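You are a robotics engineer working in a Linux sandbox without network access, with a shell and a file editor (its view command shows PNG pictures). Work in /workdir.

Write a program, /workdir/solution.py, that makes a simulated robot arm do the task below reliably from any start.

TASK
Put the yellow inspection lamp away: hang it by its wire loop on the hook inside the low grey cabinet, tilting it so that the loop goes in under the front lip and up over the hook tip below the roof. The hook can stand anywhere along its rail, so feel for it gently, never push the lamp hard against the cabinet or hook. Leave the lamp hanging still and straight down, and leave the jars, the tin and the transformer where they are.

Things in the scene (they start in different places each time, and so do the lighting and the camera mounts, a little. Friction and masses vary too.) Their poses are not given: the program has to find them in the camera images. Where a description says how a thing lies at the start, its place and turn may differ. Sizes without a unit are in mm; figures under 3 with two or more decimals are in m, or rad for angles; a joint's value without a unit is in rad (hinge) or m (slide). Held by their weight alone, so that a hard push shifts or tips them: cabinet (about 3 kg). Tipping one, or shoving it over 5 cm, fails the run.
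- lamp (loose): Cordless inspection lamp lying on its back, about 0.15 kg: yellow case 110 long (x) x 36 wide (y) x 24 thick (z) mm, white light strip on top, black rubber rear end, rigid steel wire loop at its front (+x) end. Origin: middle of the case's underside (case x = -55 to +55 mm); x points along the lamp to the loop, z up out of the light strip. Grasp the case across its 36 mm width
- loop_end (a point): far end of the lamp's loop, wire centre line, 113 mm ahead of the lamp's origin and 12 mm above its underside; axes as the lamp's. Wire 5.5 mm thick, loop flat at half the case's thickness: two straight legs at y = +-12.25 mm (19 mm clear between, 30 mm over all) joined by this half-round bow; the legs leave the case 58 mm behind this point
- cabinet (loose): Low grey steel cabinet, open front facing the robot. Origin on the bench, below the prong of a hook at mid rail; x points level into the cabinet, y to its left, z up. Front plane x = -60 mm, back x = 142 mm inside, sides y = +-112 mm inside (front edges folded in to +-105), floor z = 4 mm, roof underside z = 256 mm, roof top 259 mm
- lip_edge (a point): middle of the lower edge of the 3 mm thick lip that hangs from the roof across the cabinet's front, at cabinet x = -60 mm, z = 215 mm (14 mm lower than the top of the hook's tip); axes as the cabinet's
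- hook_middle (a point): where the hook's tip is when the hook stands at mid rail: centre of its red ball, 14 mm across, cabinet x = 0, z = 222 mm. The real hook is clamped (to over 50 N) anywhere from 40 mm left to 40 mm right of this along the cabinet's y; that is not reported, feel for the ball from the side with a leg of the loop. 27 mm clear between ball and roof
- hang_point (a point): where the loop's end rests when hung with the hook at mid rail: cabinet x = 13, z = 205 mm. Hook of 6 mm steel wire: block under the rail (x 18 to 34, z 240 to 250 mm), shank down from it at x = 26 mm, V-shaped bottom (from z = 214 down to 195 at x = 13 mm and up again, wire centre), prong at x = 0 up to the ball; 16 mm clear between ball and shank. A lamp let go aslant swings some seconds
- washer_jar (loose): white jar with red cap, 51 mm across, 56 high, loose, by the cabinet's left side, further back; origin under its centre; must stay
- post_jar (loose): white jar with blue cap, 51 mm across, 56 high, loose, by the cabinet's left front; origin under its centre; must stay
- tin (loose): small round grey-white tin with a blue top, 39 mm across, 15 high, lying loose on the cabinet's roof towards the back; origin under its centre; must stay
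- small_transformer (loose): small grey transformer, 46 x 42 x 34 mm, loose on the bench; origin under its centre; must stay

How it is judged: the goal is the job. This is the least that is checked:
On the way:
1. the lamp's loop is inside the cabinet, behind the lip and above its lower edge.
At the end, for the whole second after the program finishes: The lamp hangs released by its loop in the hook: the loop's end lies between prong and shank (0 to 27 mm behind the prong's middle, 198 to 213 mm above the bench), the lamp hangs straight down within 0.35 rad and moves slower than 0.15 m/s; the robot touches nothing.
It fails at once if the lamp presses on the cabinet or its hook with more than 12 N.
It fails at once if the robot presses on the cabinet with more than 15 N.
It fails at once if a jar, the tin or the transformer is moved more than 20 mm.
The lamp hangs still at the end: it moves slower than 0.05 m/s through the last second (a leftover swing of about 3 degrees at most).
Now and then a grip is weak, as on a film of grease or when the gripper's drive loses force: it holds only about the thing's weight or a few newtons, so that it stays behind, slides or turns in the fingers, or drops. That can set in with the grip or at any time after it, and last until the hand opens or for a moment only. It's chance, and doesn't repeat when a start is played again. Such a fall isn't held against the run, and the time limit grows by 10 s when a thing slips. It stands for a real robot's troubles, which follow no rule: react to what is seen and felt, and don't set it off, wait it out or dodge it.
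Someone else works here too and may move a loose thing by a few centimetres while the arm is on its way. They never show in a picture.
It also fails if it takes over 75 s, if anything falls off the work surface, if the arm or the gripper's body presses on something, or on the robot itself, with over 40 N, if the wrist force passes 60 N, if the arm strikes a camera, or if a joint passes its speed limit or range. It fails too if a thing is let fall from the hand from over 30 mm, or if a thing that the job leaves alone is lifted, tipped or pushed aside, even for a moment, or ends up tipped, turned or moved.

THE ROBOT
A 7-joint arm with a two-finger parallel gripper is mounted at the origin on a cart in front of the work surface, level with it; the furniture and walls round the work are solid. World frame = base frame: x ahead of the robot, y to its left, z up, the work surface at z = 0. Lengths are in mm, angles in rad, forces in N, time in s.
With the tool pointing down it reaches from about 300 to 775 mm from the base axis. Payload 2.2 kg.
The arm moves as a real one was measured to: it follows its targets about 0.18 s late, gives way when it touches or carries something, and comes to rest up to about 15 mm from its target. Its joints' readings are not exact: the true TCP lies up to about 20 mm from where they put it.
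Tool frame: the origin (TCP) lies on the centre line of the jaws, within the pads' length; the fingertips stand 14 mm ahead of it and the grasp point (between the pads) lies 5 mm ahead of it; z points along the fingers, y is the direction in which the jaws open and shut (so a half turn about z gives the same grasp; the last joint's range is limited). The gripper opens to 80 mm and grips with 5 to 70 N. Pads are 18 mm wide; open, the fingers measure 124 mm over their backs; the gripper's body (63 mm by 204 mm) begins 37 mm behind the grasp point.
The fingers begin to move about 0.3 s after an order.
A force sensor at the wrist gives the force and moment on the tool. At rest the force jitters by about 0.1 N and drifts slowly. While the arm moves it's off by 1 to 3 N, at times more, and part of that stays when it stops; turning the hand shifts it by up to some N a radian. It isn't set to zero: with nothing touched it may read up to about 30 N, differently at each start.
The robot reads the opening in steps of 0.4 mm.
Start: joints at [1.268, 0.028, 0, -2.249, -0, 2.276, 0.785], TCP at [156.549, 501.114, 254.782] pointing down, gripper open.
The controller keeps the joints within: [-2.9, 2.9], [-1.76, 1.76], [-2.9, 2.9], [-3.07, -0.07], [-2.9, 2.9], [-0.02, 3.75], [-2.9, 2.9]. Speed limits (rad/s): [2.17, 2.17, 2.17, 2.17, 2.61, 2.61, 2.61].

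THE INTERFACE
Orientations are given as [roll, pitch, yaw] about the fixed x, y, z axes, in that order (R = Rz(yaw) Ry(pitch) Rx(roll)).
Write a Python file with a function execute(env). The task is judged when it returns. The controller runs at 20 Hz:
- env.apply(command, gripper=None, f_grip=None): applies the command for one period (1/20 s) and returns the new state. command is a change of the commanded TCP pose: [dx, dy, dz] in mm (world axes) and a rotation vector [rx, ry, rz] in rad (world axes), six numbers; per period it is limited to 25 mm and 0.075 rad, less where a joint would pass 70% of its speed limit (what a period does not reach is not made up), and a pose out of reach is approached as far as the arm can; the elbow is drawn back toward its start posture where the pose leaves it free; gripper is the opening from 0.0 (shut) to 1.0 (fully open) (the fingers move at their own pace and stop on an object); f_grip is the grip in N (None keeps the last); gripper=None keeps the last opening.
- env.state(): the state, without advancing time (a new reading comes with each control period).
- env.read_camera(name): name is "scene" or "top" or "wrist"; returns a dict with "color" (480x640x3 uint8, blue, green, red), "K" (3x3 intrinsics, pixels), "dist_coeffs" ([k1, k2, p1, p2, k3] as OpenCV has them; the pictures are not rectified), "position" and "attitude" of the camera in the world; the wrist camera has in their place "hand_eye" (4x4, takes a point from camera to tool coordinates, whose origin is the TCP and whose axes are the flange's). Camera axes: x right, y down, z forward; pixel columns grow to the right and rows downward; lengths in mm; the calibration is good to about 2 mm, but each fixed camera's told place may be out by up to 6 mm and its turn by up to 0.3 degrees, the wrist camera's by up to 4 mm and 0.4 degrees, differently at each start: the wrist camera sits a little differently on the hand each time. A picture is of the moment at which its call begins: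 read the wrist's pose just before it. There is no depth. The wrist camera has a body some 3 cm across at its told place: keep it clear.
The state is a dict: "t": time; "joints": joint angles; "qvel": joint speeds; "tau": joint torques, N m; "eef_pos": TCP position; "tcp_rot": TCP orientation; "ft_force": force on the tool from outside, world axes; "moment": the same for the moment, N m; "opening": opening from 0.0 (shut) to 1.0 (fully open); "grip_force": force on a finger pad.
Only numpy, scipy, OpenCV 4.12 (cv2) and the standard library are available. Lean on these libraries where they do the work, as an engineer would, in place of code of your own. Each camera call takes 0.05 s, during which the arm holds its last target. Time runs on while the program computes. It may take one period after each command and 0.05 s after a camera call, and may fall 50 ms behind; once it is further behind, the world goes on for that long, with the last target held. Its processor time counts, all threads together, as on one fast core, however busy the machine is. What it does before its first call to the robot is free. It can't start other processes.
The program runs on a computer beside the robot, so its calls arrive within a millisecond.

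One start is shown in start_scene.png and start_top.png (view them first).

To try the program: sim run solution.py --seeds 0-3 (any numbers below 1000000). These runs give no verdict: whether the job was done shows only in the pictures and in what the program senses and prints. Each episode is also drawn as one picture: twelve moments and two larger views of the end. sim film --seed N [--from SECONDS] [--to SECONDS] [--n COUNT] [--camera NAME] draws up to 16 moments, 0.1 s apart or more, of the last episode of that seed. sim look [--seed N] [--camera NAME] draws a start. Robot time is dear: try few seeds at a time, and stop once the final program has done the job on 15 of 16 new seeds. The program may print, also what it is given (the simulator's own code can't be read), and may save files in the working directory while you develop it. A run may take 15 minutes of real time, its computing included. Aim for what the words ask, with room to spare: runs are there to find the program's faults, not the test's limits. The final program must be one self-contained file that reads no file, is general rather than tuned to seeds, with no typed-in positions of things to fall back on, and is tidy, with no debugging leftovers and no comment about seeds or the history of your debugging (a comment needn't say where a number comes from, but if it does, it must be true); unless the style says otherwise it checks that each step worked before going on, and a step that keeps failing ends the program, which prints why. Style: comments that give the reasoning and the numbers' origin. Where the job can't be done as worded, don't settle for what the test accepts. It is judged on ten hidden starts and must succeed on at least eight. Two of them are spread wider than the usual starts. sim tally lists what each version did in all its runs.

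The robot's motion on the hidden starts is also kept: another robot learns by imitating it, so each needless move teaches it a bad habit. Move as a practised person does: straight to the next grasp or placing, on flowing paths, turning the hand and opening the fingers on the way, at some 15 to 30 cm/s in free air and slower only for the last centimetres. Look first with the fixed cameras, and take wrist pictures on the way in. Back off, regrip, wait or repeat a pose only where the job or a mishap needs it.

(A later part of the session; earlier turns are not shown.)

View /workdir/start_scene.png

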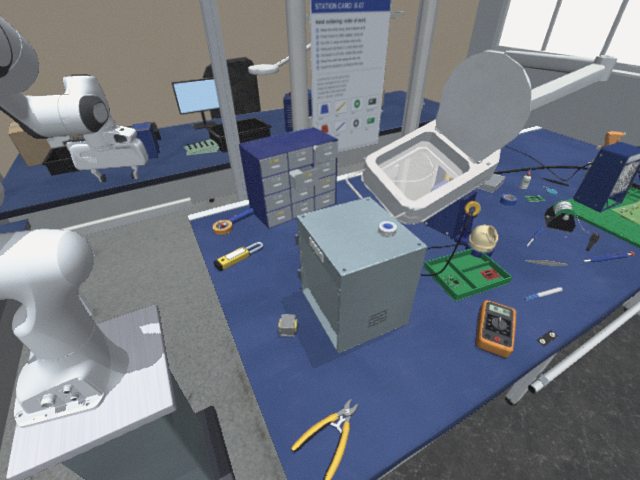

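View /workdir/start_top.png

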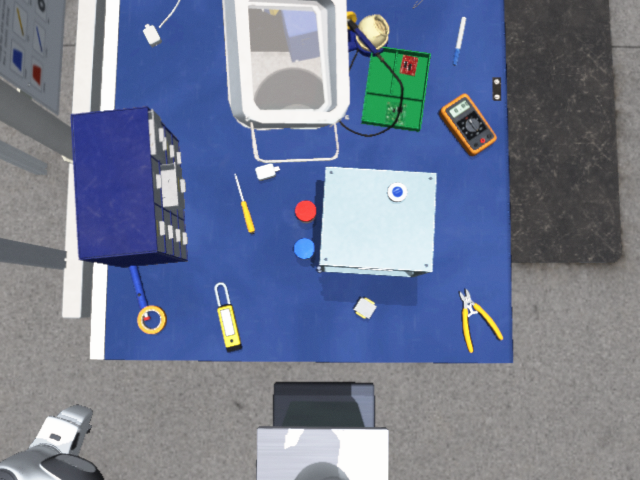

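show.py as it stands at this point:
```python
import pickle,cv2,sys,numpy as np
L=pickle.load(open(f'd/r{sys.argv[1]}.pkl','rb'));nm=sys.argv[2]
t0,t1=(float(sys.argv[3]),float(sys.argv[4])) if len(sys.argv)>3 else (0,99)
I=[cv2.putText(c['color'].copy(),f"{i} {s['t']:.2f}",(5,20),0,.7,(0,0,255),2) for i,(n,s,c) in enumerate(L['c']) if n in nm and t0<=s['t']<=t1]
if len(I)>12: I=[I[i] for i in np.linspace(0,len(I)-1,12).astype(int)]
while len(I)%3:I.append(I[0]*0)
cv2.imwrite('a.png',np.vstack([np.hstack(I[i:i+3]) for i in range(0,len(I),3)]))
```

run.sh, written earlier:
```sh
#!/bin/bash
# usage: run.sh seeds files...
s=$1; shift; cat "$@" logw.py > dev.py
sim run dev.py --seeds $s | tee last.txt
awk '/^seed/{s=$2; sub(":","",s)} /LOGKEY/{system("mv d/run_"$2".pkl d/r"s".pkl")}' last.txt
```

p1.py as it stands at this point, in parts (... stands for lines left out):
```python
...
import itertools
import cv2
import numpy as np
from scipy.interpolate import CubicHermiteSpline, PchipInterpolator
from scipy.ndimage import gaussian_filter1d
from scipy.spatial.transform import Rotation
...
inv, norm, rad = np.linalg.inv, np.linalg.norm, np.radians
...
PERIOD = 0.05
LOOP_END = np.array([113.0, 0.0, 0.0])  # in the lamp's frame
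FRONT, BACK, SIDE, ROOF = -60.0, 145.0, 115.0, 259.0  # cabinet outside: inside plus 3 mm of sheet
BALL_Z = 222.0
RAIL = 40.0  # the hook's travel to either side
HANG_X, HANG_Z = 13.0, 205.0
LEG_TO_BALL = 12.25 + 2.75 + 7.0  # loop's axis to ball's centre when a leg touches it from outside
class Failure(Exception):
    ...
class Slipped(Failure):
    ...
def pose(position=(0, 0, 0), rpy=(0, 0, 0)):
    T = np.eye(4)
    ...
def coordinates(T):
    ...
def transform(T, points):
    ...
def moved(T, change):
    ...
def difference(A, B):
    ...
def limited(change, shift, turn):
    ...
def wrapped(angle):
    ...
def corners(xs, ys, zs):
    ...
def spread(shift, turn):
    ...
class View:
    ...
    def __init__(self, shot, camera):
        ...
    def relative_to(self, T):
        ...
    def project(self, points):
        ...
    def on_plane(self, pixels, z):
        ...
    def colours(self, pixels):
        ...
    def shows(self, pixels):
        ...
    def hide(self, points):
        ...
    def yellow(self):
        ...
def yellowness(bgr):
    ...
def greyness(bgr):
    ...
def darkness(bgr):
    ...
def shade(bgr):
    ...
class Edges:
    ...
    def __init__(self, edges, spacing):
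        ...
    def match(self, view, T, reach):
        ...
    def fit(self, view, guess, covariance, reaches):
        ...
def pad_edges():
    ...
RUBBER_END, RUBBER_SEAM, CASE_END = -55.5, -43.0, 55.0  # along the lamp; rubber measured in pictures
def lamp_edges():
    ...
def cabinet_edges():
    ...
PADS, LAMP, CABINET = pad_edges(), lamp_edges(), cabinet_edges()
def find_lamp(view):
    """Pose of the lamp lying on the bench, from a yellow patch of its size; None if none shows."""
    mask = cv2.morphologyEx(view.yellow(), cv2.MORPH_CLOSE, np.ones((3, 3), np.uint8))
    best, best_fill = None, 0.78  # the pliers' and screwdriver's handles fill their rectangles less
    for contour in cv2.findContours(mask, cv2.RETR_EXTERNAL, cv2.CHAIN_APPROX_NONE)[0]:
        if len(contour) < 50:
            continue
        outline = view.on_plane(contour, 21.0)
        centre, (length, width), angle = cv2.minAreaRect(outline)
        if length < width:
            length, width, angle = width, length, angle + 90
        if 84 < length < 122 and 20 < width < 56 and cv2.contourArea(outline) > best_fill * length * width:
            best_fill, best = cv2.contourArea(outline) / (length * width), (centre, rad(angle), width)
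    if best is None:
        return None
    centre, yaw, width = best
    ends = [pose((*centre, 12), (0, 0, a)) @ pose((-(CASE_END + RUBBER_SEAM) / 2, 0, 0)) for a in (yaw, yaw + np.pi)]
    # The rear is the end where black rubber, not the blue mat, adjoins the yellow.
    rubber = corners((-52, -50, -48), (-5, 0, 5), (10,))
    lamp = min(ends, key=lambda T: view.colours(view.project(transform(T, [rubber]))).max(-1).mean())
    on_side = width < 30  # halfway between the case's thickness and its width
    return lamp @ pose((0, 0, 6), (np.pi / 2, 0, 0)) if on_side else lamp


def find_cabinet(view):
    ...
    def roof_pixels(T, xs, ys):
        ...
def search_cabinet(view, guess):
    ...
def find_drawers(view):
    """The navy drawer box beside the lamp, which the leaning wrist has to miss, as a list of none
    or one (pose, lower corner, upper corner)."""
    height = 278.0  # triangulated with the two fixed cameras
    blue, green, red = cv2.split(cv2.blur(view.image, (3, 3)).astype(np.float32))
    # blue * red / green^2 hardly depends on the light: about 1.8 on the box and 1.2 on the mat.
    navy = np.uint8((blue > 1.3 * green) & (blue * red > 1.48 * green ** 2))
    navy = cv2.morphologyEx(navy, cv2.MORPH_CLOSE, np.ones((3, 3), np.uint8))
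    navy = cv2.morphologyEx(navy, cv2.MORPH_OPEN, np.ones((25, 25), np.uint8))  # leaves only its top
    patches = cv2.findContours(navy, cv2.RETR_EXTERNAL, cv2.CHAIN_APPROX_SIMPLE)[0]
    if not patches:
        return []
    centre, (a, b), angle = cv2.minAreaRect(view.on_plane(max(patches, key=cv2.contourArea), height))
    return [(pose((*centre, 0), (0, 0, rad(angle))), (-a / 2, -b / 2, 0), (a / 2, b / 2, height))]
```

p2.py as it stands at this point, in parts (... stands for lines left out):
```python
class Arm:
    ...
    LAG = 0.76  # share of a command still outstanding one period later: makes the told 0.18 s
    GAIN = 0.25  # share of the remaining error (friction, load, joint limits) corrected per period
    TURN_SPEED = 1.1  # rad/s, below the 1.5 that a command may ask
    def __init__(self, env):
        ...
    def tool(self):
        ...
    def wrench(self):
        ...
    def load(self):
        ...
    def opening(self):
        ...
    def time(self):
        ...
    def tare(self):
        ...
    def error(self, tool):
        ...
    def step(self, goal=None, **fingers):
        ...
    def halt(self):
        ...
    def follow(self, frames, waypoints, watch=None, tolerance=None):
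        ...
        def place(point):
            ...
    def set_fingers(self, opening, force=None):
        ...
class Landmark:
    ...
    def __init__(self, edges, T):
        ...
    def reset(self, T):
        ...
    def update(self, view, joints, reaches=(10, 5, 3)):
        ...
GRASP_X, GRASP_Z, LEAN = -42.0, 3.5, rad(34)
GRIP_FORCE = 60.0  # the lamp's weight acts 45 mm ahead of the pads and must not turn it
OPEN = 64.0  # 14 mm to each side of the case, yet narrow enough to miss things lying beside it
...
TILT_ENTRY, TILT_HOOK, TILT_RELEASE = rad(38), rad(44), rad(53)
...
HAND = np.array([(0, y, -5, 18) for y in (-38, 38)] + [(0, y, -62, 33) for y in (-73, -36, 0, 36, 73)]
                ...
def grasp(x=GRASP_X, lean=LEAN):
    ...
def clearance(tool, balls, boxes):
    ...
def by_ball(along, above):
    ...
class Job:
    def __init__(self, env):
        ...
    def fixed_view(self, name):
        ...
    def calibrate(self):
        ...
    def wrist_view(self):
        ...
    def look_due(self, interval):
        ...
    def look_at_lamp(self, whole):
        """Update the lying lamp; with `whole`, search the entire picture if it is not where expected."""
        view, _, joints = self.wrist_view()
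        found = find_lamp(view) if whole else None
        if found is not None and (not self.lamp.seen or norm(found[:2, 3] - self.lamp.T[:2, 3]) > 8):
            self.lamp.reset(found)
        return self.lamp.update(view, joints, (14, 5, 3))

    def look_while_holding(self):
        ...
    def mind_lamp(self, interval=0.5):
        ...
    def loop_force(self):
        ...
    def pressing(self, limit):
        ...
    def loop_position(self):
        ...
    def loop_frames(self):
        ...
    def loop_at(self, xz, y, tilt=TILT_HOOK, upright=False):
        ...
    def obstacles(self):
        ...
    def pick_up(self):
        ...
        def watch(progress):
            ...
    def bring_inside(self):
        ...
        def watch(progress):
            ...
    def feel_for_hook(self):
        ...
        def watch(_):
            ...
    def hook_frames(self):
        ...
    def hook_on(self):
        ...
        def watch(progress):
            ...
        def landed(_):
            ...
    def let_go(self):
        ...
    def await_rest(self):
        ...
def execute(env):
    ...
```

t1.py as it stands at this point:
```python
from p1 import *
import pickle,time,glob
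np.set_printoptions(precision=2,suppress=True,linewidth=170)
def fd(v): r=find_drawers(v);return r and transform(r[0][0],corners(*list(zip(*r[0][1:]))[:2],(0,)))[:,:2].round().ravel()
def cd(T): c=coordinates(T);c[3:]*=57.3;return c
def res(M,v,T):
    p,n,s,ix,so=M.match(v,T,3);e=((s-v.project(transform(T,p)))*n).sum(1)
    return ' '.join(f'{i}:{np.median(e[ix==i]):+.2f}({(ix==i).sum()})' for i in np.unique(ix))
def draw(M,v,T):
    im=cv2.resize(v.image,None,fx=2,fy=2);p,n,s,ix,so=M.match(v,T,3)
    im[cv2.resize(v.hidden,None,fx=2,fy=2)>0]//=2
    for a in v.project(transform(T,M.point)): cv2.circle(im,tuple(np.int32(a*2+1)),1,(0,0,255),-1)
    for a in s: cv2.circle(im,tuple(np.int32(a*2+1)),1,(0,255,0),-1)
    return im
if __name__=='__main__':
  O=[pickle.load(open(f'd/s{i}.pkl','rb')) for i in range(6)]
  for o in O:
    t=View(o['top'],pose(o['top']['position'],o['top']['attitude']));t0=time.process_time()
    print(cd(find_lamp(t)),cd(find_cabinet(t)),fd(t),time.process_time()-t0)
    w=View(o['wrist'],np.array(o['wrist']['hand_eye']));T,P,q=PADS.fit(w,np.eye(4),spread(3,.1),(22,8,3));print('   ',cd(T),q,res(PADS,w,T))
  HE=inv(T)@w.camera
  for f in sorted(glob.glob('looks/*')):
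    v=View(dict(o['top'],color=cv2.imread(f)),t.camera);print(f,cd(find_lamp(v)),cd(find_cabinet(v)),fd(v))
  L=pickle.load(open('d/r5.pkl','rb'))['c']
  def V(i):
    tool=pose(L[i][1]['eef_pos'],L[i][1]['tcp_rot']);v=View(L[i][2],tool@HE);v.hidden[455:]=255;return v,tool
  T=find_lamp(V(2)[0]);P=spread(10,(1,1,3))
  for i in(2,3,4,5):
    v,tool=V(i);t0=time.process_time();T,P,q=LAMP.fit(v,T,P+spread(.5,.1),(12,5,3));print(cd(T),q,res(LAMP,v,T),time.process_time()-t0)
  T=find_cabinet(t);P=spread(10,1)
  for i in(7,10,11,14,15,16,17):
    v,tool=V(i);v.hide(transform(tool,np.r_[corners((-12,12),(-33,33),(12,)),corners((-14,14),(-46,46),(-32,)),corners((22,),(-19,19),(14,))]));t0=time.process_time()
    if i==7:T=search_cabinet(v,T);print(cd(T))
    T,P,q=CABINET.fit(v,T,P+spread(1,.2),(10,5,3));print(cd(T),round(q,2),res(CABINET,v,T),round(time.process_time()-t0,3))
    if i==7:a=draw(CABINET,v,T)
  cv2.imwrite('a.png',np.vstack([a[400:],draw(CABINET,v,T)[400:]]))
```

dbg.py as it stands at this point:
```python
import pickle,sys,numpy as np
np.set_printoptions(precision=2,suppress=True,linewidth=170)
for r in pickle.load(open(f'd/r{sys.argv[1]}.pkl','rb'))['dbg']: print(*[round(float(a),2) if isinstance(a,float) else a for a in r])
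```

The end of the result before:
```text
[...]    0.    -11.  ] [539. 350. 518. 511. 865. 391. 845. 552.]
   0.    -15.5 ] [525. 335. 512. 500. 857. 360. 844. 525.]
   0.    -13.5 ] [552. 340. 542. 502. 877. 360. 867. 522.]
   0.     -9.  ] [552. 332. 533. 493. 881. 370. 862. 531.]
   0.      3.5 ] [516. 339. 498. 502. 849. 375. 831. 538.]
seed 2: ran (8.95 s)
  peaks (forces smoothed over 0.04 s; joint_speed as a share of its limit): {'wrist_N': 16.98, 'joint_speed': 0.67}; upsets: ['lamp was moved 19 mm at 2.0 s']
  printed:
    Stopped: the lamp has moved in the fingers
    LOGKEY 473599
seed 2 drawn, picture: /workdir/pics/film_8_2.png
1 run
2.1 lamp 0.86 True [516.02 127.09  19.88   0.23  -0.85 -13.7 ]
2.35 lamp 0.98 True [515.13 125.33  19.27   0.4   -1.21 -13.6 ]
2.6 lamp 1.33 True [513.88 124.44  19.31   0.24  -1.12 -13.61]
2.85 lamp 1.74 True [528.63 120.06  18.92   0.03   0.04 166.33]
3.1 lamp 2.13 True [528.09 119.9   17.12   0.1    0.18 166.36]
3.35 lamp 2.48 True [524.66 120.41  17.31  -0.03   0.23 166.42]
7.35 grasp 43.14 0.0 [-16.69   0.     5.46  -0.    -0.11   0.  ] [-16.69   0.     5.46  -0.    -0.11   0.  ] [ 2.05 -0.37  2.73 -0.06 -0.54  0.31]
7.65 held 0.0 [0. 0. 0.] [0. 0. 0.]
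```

```bash
cd /workdir; python3 show.py 2 wrist 1 4
```

View /workdir/a.png

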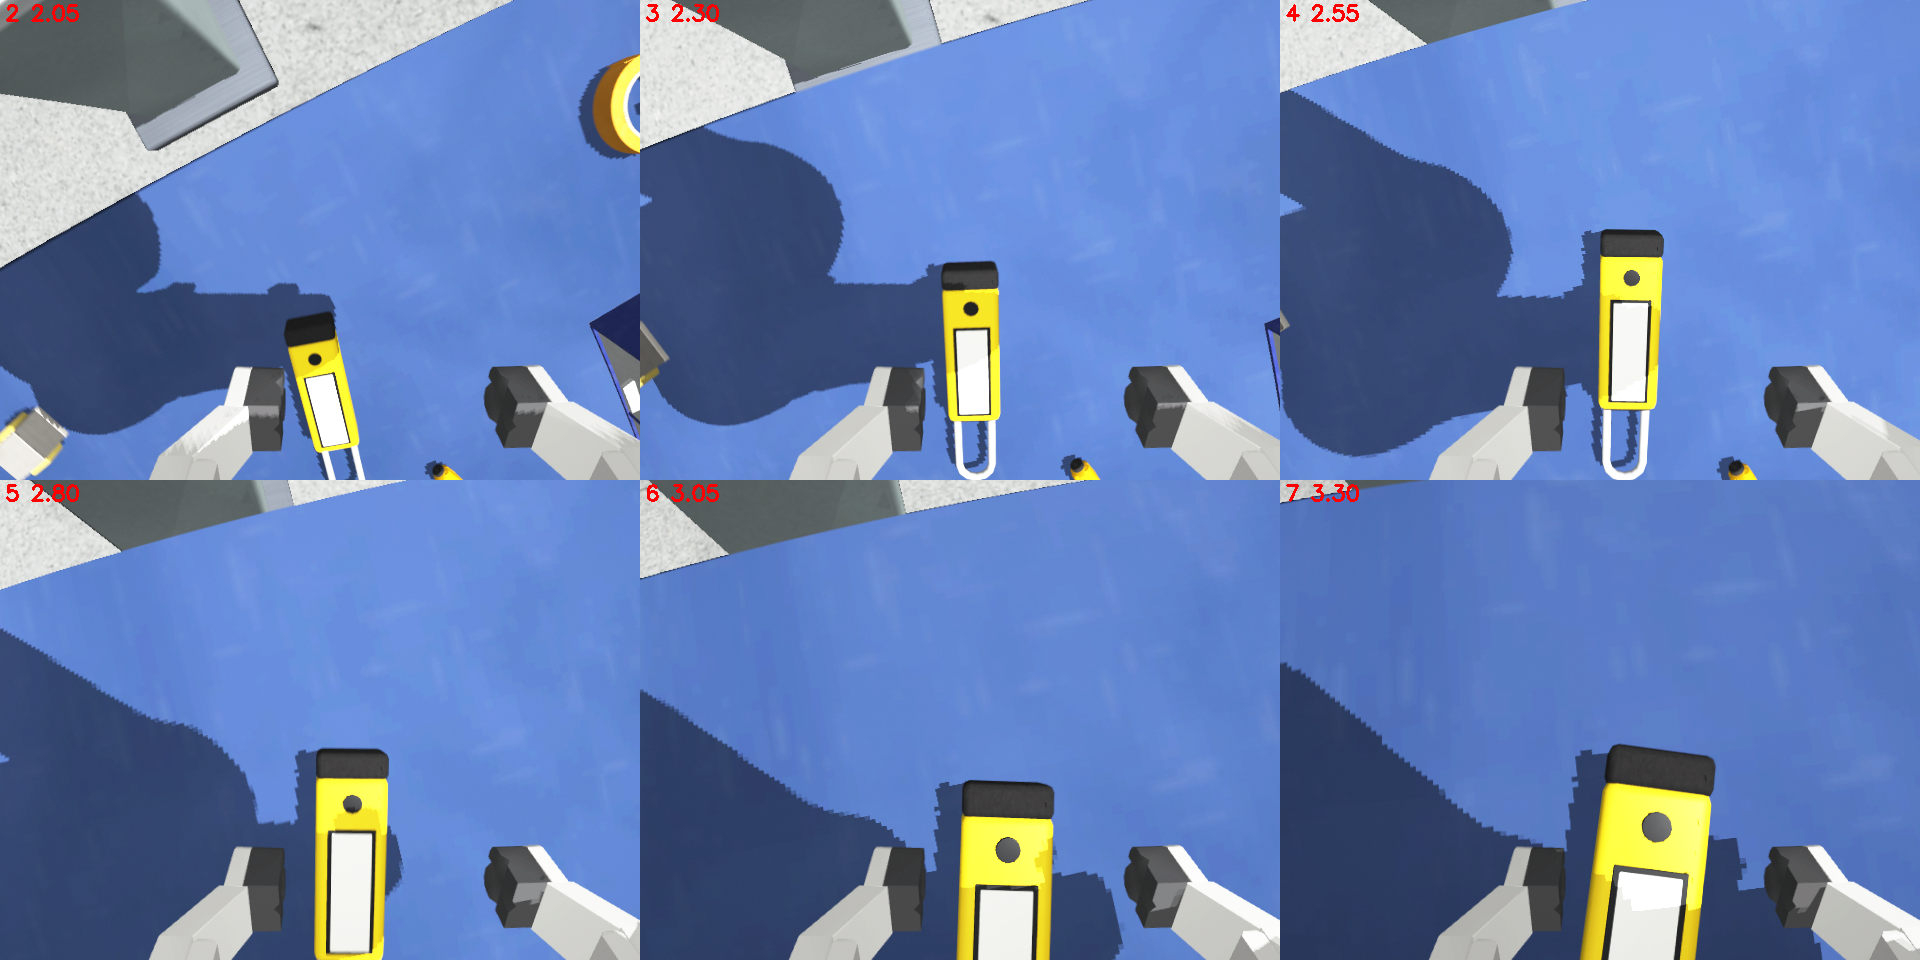

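```bash
cd /workdir; cat > ed.py <<'E'
def rep(f,*prs):
    s=open(f).read()
    for a,b in zip(prs[::2],prs[1::2]):
        assert s.count(a)==1,(s.count(a),a)
        s=s.replace(a,b)
    open(f,'w').write(s)
E
python3 - <<'E'
from ed import rep
rep('p1.py','''    lamp = min(ends, key=lambda T: view.colours(view.project(transform(T, [rubber]))).max(-1).mean())
''','''    probes = view.project([transform(T, rubber) for T in ends])
    if not view.shows(probes).all():
        return None
    lamp = ends[view.colours(probes).max(-1).mean(1).argmin()]
''','''    centre, (a, b), angle = cv2.minAreaRect(view.on_plane(max(patches, key=cv2.contourArea), height))
''','''    # The outline takes in side walls too. What it covers both at the bench and at the top is the box.
    outline = cv2.convexHull(max(patches, key=cv2.contourArea))
    area, footprint = cv2.intersectConvexConvex(*(cv2.convexHull(view.on_plane(outline, z)) for z in (0, height)))
    if area <= 0:
        return []
    centre, (a, b), angle = cv2.minAreaRect(footprint)
''','# leaves only its top','# drops pens and caps')
rep('p2.py','''        found = find_lamp(view) if whole else None
        if found is not None and (not self.lamp.seen or norm(found[:2, 3] - self.lamp.T[:2, 3]) > 8):
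            self.lamp.reset(found)
        return self.lamp.update(view, joints, (14, 5, 3))
''','''        if self.lamp.seen and self.lamp.update(view, joints):
            return True
        found = find_lamp(view)
        if found is None:
            return False
        self.lamp.reset(found)
        return self.lamp.update(view, joints, (14, 5, 3))
''')
E
./run.sh 2 p1.py p2.py; python3 dbg.py 2 | awk '!/TR feel/||NR%4==0'
```

```text
seed 2: ran (15.6 s)
  peaks (forces smoothed over 0.04 s; joint_speed as a share of its limit): {'wrist_N': 2.89, 'joint_speed': 0.67}; upsets: ['lamp was moved 19 mm at 2.0 s']
  printed:
    Stopped: the loop did not find the hook along its rail
    LOGKEY 473599
seed 2 drawn, picture: /workdir/pics/film_9_2.png
1 run
2.1 lamp 0.86 True [516.02 127.09  19.88   0.23  -0.85 -13.7 ]
2.35 lamp 0.98 True [515.13 125.33  19.27   0.4   -1.21 -13.6 ]
2.6 lamp 1.33 True [513.88 124.44  19.31   0.24  -1.12 -13.61]
2.85 lamp 1.74 True [513.12 123.82  18.97   0.15  -1.24 -13.69]
3.1 lamp 2.13 True [512.96 123.3   18.16   0.22  -1.13 -13.68]
3.35 lamp 2.48 True [512.56 123.31  17.99   0.3   -0.97 -13.67]
4.8 grasp 35.39 0.85 [-0.3  -0.    0.75 -0.   -0.09 -0.  ] [-0.25  0.33  0.38  0.   -0.08 -0.  ] [ 0.15  0.29  1.08  0.06  0.13 -0.01]
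5.1 held 0.89 [-0.2   0.06  0.15] [-0.    0.64  0.  ]
5.4 held 0.87 [-0.32  0.11  0.26] [-0.01  0.91  0.  ]
5.7 held 0.89 [-0.48  0.14  0.4 ] [-0.01  1.03  0.01]
6.0 held 0.87 [-0.52  0.13  0.39] [-0.01  1.19  0.01]
6.0 cab lost
6.3 held 0.87 [-0.54  0.14  0.41] [-0.01  1.27  0.01]
6.3 cab search
6.3 cab [ 667.9  -192.93    2.26   -0.2    -0.57  -12.36] [5.47 8.55 5.79]
6.6 held 0.87 [-0.56  0.16  0.44] [-0.02  1.3   0.02]
6.6 cab [ 668.25 -192.66    2.19    0.02   -0.82  -12.05] [5.14 6.69 5.  ]
6.9 held 0.89 [-0.63  0.21  0.53] [-0.02  1.31  0.02]
6.9 cab [ 668.61 -192.14    2.08   -0.     -0.86  -11.99] [5.13 5.45 4.63]
7.2 held 0.89 [-0.68  0.26  0.58] [-0.02  1.33  0.02]
7.2 cab [ 668.69 -193.4     1.51   -0.04   -0.96  -11.93] [4.54 5.   4.33]
7.5 held 0.87 [-0.6   0.24  0.54] [-0.03  1.49  0.03]
7.5 cab [ 664.1  -191.64    3.96   -0.08   -1.25  -11.82] [3.39 4.35 3.71]
7.8 held 0.87 [-0.64  0.24  0.56] [-0.03  1.46  0.03]
7.8 cab [ 662.37 -191.31    4.17   -0.19   -1.51  -11.65] [2.73 3.81 3.43]
8.1 held 0.87 [-0.65  0.25  0.57] [-0.03  1.45  0.03]
8.1 cab [ 659.03 -188.02    7.18   -0.17   -1.68  -11.62] [0.54 0.76 0.8 ]
8.4 held 0.87 [-0.65  0.25  0.58] [-0.03  1.46  0.03]
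8.4 cab [ 658.04 -187.18    7.9    -0.13   -1.86  -11.57] [0.48 0.73 0.76]
8.7 held 0.87 [-0.66  0.25  0.6 ] [-0.04  1.47  0.04]
8.7 cab [ 657.26 -185.83    9.17   -0.06   -2.04  -11.48] [0.36 0.52 0.57]
9.0 held 0.87 [-0.67  0.25  0.6 ] [-0.04  1.48  0.04]
9.0 cab [ 656.97 -185.3     9.69   -0.02   -2.16  -11.44] [0.38 0.56 0.58]
9.3 held 0.87 [-0.67  0.26  0.6 ] [-0.04  1.48  0.04]
9.3 cab [ 656.86 -184.59   10.35   -0.01   -2.22  -11.42] [0.4  0.56 0.57]
9.4 TR feel [ 14.45  67.07 231.08] [ 0.  0. -0.] [-1.05  0.45  1.41]
9.6 TR feel [ 13.02  66.69 232.82] [-0.01 -0.02 -0.01] [-0.58 -2.56  0.21]
9.8 TR feel [ 12.42  62.77 233.63] [-0.21  0.05  0.01] [ 0.11 -2.13 -0.52]
10.0 TR feel [ 12.18  58.3  233.65] [ 0.05  0.01 -0.  ] [ 0.54 -1.19 -0.53]
10.1 held 0.87 [-0.67  0.25  0.6 ] [-0.04  1.48  0.05]
10.1 cab [ 655.09 -181.85   12.91   -0.1    -2.05  -11.54] [0.3  0.35 0.41]
10.15 TR feel [ 13.62  53.51 231.24] [-0.28  0.   -0.02] [ 0.07 -0.9   0.09]
10.35 TR feel [ 13.66  52.19 231.27] [-0.23 -0.03 -0.01] [-0.92 -1.71  1.38]
10.55 TR feel [ 13.76  50.24 232.38] [-0.12 -0.02 -0.01] [-1.48 -3.23  0.59]
10.75 TR feel [ 13.44  45.49 233.28] [ 0.12 -0.01 -0.  ] [-1.01 -2.51 -0.23]
10.9 held 0.87 [-0.67  0.25  0.6 ] [-0.05  1.48  0.05]
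10.9 cab [ 653.93 -180.67   14.23   -0.18   -1.98  -11.6 ] [0.23 0.19 0.31]
11.1 TR feel [ 13.95  37.89 232.02] [-0.16 -0.01 -0.  ] [-1.32 -2.41  0.74]
11.3 TR feel [ 13.5   35.04 232.93] [ 0.17 -0.02  0.  ] [-1.28 -3.64  0.08]
11.5 TR feel [ 13.12  30.72 233.38] [-0.25 -0.01 -0.02] [-0.93 -3.66 -0.3 ]
11.7 held 0.89 [-0.78  0.33  0.73] [-0.05  1.36  0.05]
11.7 cab [ 653.49 -180.75   14.2    -0.29   -1.92  -11.66] [0.21 0.15 0.29]
11.85 TR feel [ 12.75  23.82 234.2 ] [ 0.71 -0.03  0.08] [-0.69 -4.53 -1.01]
12.05 TR feel [ 12.13  17.64 233.23] [ 0.09  0.03 -0.03] [ 0.24 -2.81 -0.09]
12.25 TR feel [ 11.76  13.04 232.84] [0.1  0.06 0.  ] [ 0.64 -2.62  0.31]
12.45 TR feel [ 11.53   9.97 232.75] [ 0.19 -0.01  0.01] [ 0.61 -3.88  0.41]
12.5 held 0.87 [-0.73  0.3   0.67] [-0.05  1.45  0.05]
12.5 cab [ 653.21 -180.95   13.84   -0.44   -1.84  -11.74] [0.21 0.14 0.29]
12.6 TR feel [ 11.4    6.8  233.02] [-0.52  0.02 -0.  ] [ 0.71 -4.13  0.27]
12.8 TR feel [ 11.09   2.29 232.97] [-0.02  0.08  0.  ] [ 1.09 -3.74  0.24]
13.0 TR feel [ 10.76  -1.73 232.89] [-0.15 -0.01  0.01] [ 1.4  -3.85  0.3 ]
13.2 TR feel [ 10.39  -5.92 232.84] [-0.2   0.01 -0.  ] [ 1.81 -3.72  0.36]
13.3 held 0.89 [-0.8   0.33  0.73] [-0.05  1.51  0.06]
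13.3 cab [ 652.89 -181.17   13.53   -0.57   -1.79  -11.8 ] [0.22 0.15 0.3 ]
13.35 TR feel [ 10.36  -9.11 232.95] [-0.32  0.02 -0.02] [ 2.03 -3.64  0.35]
13.55 TR feel [ 10.22 -12.59 233.19] [-0.44  0.01 -0.02] [ 2.01 -3.8   0.03]
13.75 TR feel [ 10.88 -16.37 234.43] [-0.34  0.01  0.01] [ 1.42 -3.47 -1.24]
13.95 TR feel [ 11.42 -19.97 235.16] [-0.04 -0.    0.01] [ 0.94 -3.16 -1.99]
14.1 held 0.89 [-0.86  0.36  0.79] [-0.06  1.56  0.06]
14.1 cab [ 652.4  -181.48   13.26   -0.67   -1.74  -11.84] [0.23 0.15 0.32]
14.3 TR feel [ 11.78 -25.69 235.65] [-0.03 -0.02 -0.01] [ 0.81 -2.56 -2.47]
```

```bash
cd /workdir; cat p1.py p2.py > sol.py; cat > t2.py <<'E'
from sol import *
import pickle,sys
np.set_printoptions(precision=2,suppress=True,linewidth=190)
exec(open('t1.py').read().split("if __name__")[0].split('\n',1)[1])
L=pickle.load(open(f'd/r{sys.argv[1]}.pkl','rb'))
w=View(L['c'][1][2],np.array(L['c'][1][2]['hand_eye']));T,P,q=PADS.fit(w,np.eye(4),spread(3,.1),(22,8,3));HE=inv(T)@w.camera;print(cd(T),q)
I=[]
for r in L['dbg']:
    if r[1]=='cab':
        n,s,c=min(L['c'],key=lambda c:abs(c[1]['t']+.05-r[0]));tool=pose(s['eef_pos'],s['tcp_rot']);v=View(c,tool@HE);v.hidden[455:]=255
        v.hide(transform(tool,np.r_[corners((-12,12),(-33,33),(12,)),corners((-14,14),(-46,46),(-32,)),corners((20,),(-19,19),(14,))]))
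        T0=pose(r[2][:3],rad(r[2][3:]));T,P,q=CABINET.fit(v,T0,spread(20,2),(5,3,3))
        print(round(r[0],2),cd(T),np.sqrt(np.diag(P))[[0,2,4]]*[1,1,57],round(q,2),res(CABINET,v,T),s['joints']);I.append(draw(CABINET,v,T)[400:,:1100])
I=[I[i] for i in np.linspace(0,len(I)-1,6).astype(int)]
cv2.imwrite('a.png',np.vstack([np.hstack(I[i:i+2]) for i in(0,2,4)]))
E
python3 t2.py 2
```

View /workdir/a.png

View /workdir/pics/film_9_2.png

```text
[-1.77  0.22 -0.28 -0.05  0.    0.05] 0.9166666666666666
6.3 [ 670.45 -197.01    0.47    0.3    -1.48  -11.73] [8.72 9.32 0.97] 0.99 0:-0.03(43) 2:-0.04(20) 4:-0.11(7) 5:+0.30(8) [ 0.25  0.07 -0.18 -2.56 -0.1   2.77 -1.95]
6.6 [ 671.76 -197.13   -0.61    0.28   -1.42  -11.6 ] [9.02 8.74 0.91] 1.0 0:+0.00(33) 2:-0.04(13) 4:-0.13(11) 5:+0.23(10) [ 0.17  0.09 -0.19 -2.59 -0.03  2.8  -2.11]
6.9 [ 671.27 -195.     -0.39   -0.06   -1.17  -11.57] [9.8  8.79 1.47] 1.0 0:-0.01(21) 2:+0.02(6) 4:-0.13(7) 5:+0.23(6) [ 0.06  0.19 -0.19 -2.53  0.07  2.82 -2.32]
7.2 [ 671.88 -196.89   -1.39   -0.16   -1.52  -11.62] [7.85 7.5  0.85] 1.0 0:-0.04(23) 2:-0.01(12) 4:-0.05(11) 5:+0.10(10) [ 0.01  0.26 -0.16 -2.46  0.1   2.84 -2.39]
7.5 [ 669.2  -198.19   -1.69   -0.33   -1.64  -11.69] [6.02 6.63 0.47] 1.0 0:-0.01(28) 2:-0.02(21) 4:-0.08(14) 5:+0.09(14) [-0.02  0.32 -0.13 -2.38  0.11  2.87 -2.39]
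7.8 [ 667.25 -198.03   -1.92   -0.39   -1.66  -11.74] [5.45 6.92 0.38] 0.99 0:-0.03(44) 2:-0.01(29) 4:-0.10(13) 5:+0.09(15) [-0.04  0.35 -0.12 -2.32  0.11  2.87 -2.4 ]
8.1 [ 664.29 -196.11   -0.68   -0.4    -1.71  -11.78] [5.21 7.86 0.39] 0.8 0:+0.02(44) 2:+0.01(35) 4:-0.15(12) 5:+0.11(14) [-0.05  0.36 -0.12 -2.29  0.11  2.86 -2.4 ]
8.4 [ 655.55 -182.88   12.23    0.     -2.1   -11.47] [0.92 1.22 0.3 ] 0.84 0:+0.07(44) 1:+0.01(10) 2:+0.03(35) 3:-0.42(2) 4:-0.42(11) 5:+0.32(12) 7:+1.94(2) [-0.05  0.35 -0.11 -2.27  0.11  2.84 -2.4 ]
8.7 [ 655.55 -182.92   12.11    0.     -2.09  -11.48] [0.79 1.09 0.27] 0.83 0:+0.05(44) 1:+0.03(12) 2:+0.04(35) 3:-0.41(3) 4:-0.42(11) 5:+0.21(13) 7:+0.38(3) [-0.05  0.35 -0.11 -2.26  0.09  2.83 -2.4 ]
9.0 [ 654.83 -181.83   13.01   -0.13   -1.91  -11.61] [0.57 0.79 0.21] 0.84 0:+0.01(44) 1:-0.05(12) 2:+0.05(35) 3:-0.19(4) 4:-0.43(12) 5:+0.37(14) 6:+3.00(5) 7:+1.39(5) [-0.05  0.34 -0.11 -2.27  0.08  2.83 -2.4 ]
9.3 [ 654.73 -181.43   13.36   -0.12   -1.85  -11.64] [0.57 0.75 0.2 ] 0.87 0:+0.00(44) 1:-0.07(11) 2:+0.03(35) 3:-0.13(3) 4:-0.75(13) 5:+0.38(15) 6:+2.96(9) 7:+3.02(10) [-0.06  0.32 -0.11 -2.29  0.08  2.83 -2.4 ]
10.1 [ 653.77 -180.23   14.48   -0.3    -1.6   -11.8 ] [0.3  0.38 0.18] 0.93 0:-0.03(44) 1:-0.15(9) 2:+0.02(35) 3:+0.06(4) 4:-0.71(16) 5:+0.88(17) 6:+0.06(9) 7:+0.11(11) [-0.09  0.31 -0.09 -2.31  0.07  2.85 -2.38]
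10.9 [ 653.78 -180.49   14.03   -0.56   -1.53  -11.9 ] [0.26 0.33 0.18] 0.86 0:+0.02(44) 1:+0.05(7) 2:+0.01(35) 3:-0.03(4) 4:-0.07(19) 5:+1.41(21) 6:-0.06(12) 7:+0.05(13) [-0.13  0.3  -0.07 -2.31  0.06  2.85 -2.39]
11.7 [ 653.3  -180.73   13.81   -0.69   -1.4   -11.97] [0.28 0.33 0.21] 0.8 0:+0.01(44) 1:+0.15(4) 2:-0.01(35) 3:-0.10(4) 4:+0.10(21) 5:-1.96(21) 6:-0.10(15) 7:-0.00(18) [-0.18  0.29 -0.05 -2.31  0.06  2.84 -2.43]
12.5 [ 652.87 -180.93   13.46   -0.89   -1.24  -12.05] [0.31 0.33 0.22] 0.88 0:-0.00(44) 1:+0.47(1) 2:-0.01(35) 3:-0.19(4) 4:+0.64(22) 5:-0.80(20) 6:-0.09(15) 7:-0.01(23) [-0.22  0.29 -0.04 -2.31  0.06  2.83 -2.46]
13.3 [ 652.5  -181.2    13.37   -0.91   -1.33  -12.03] [0.36 0.34 0.27] 0.92 0:-0.01(44) 2:-0.03(34) 4:+0.57(23) 5:-0.76(23) 6:-0.07(10) 7:-0.01(21) [-0.26  0.29 -0.03 -2.31  0.06  2.83 -2.49]
14.1 [ 652.08 -181.54   13.24   -0.88   -1.48  -11.98] [0.4  0.36 0.34] 0.93 0:-0.00(44) 2:-0.01(28) 4:+0.21(24) 5:-0.74(23) 6:+0.03(7) 7:-0.10(17) [-0.3   0.29 -0.02 -2.31  0.06  2.83 -2.52]
```

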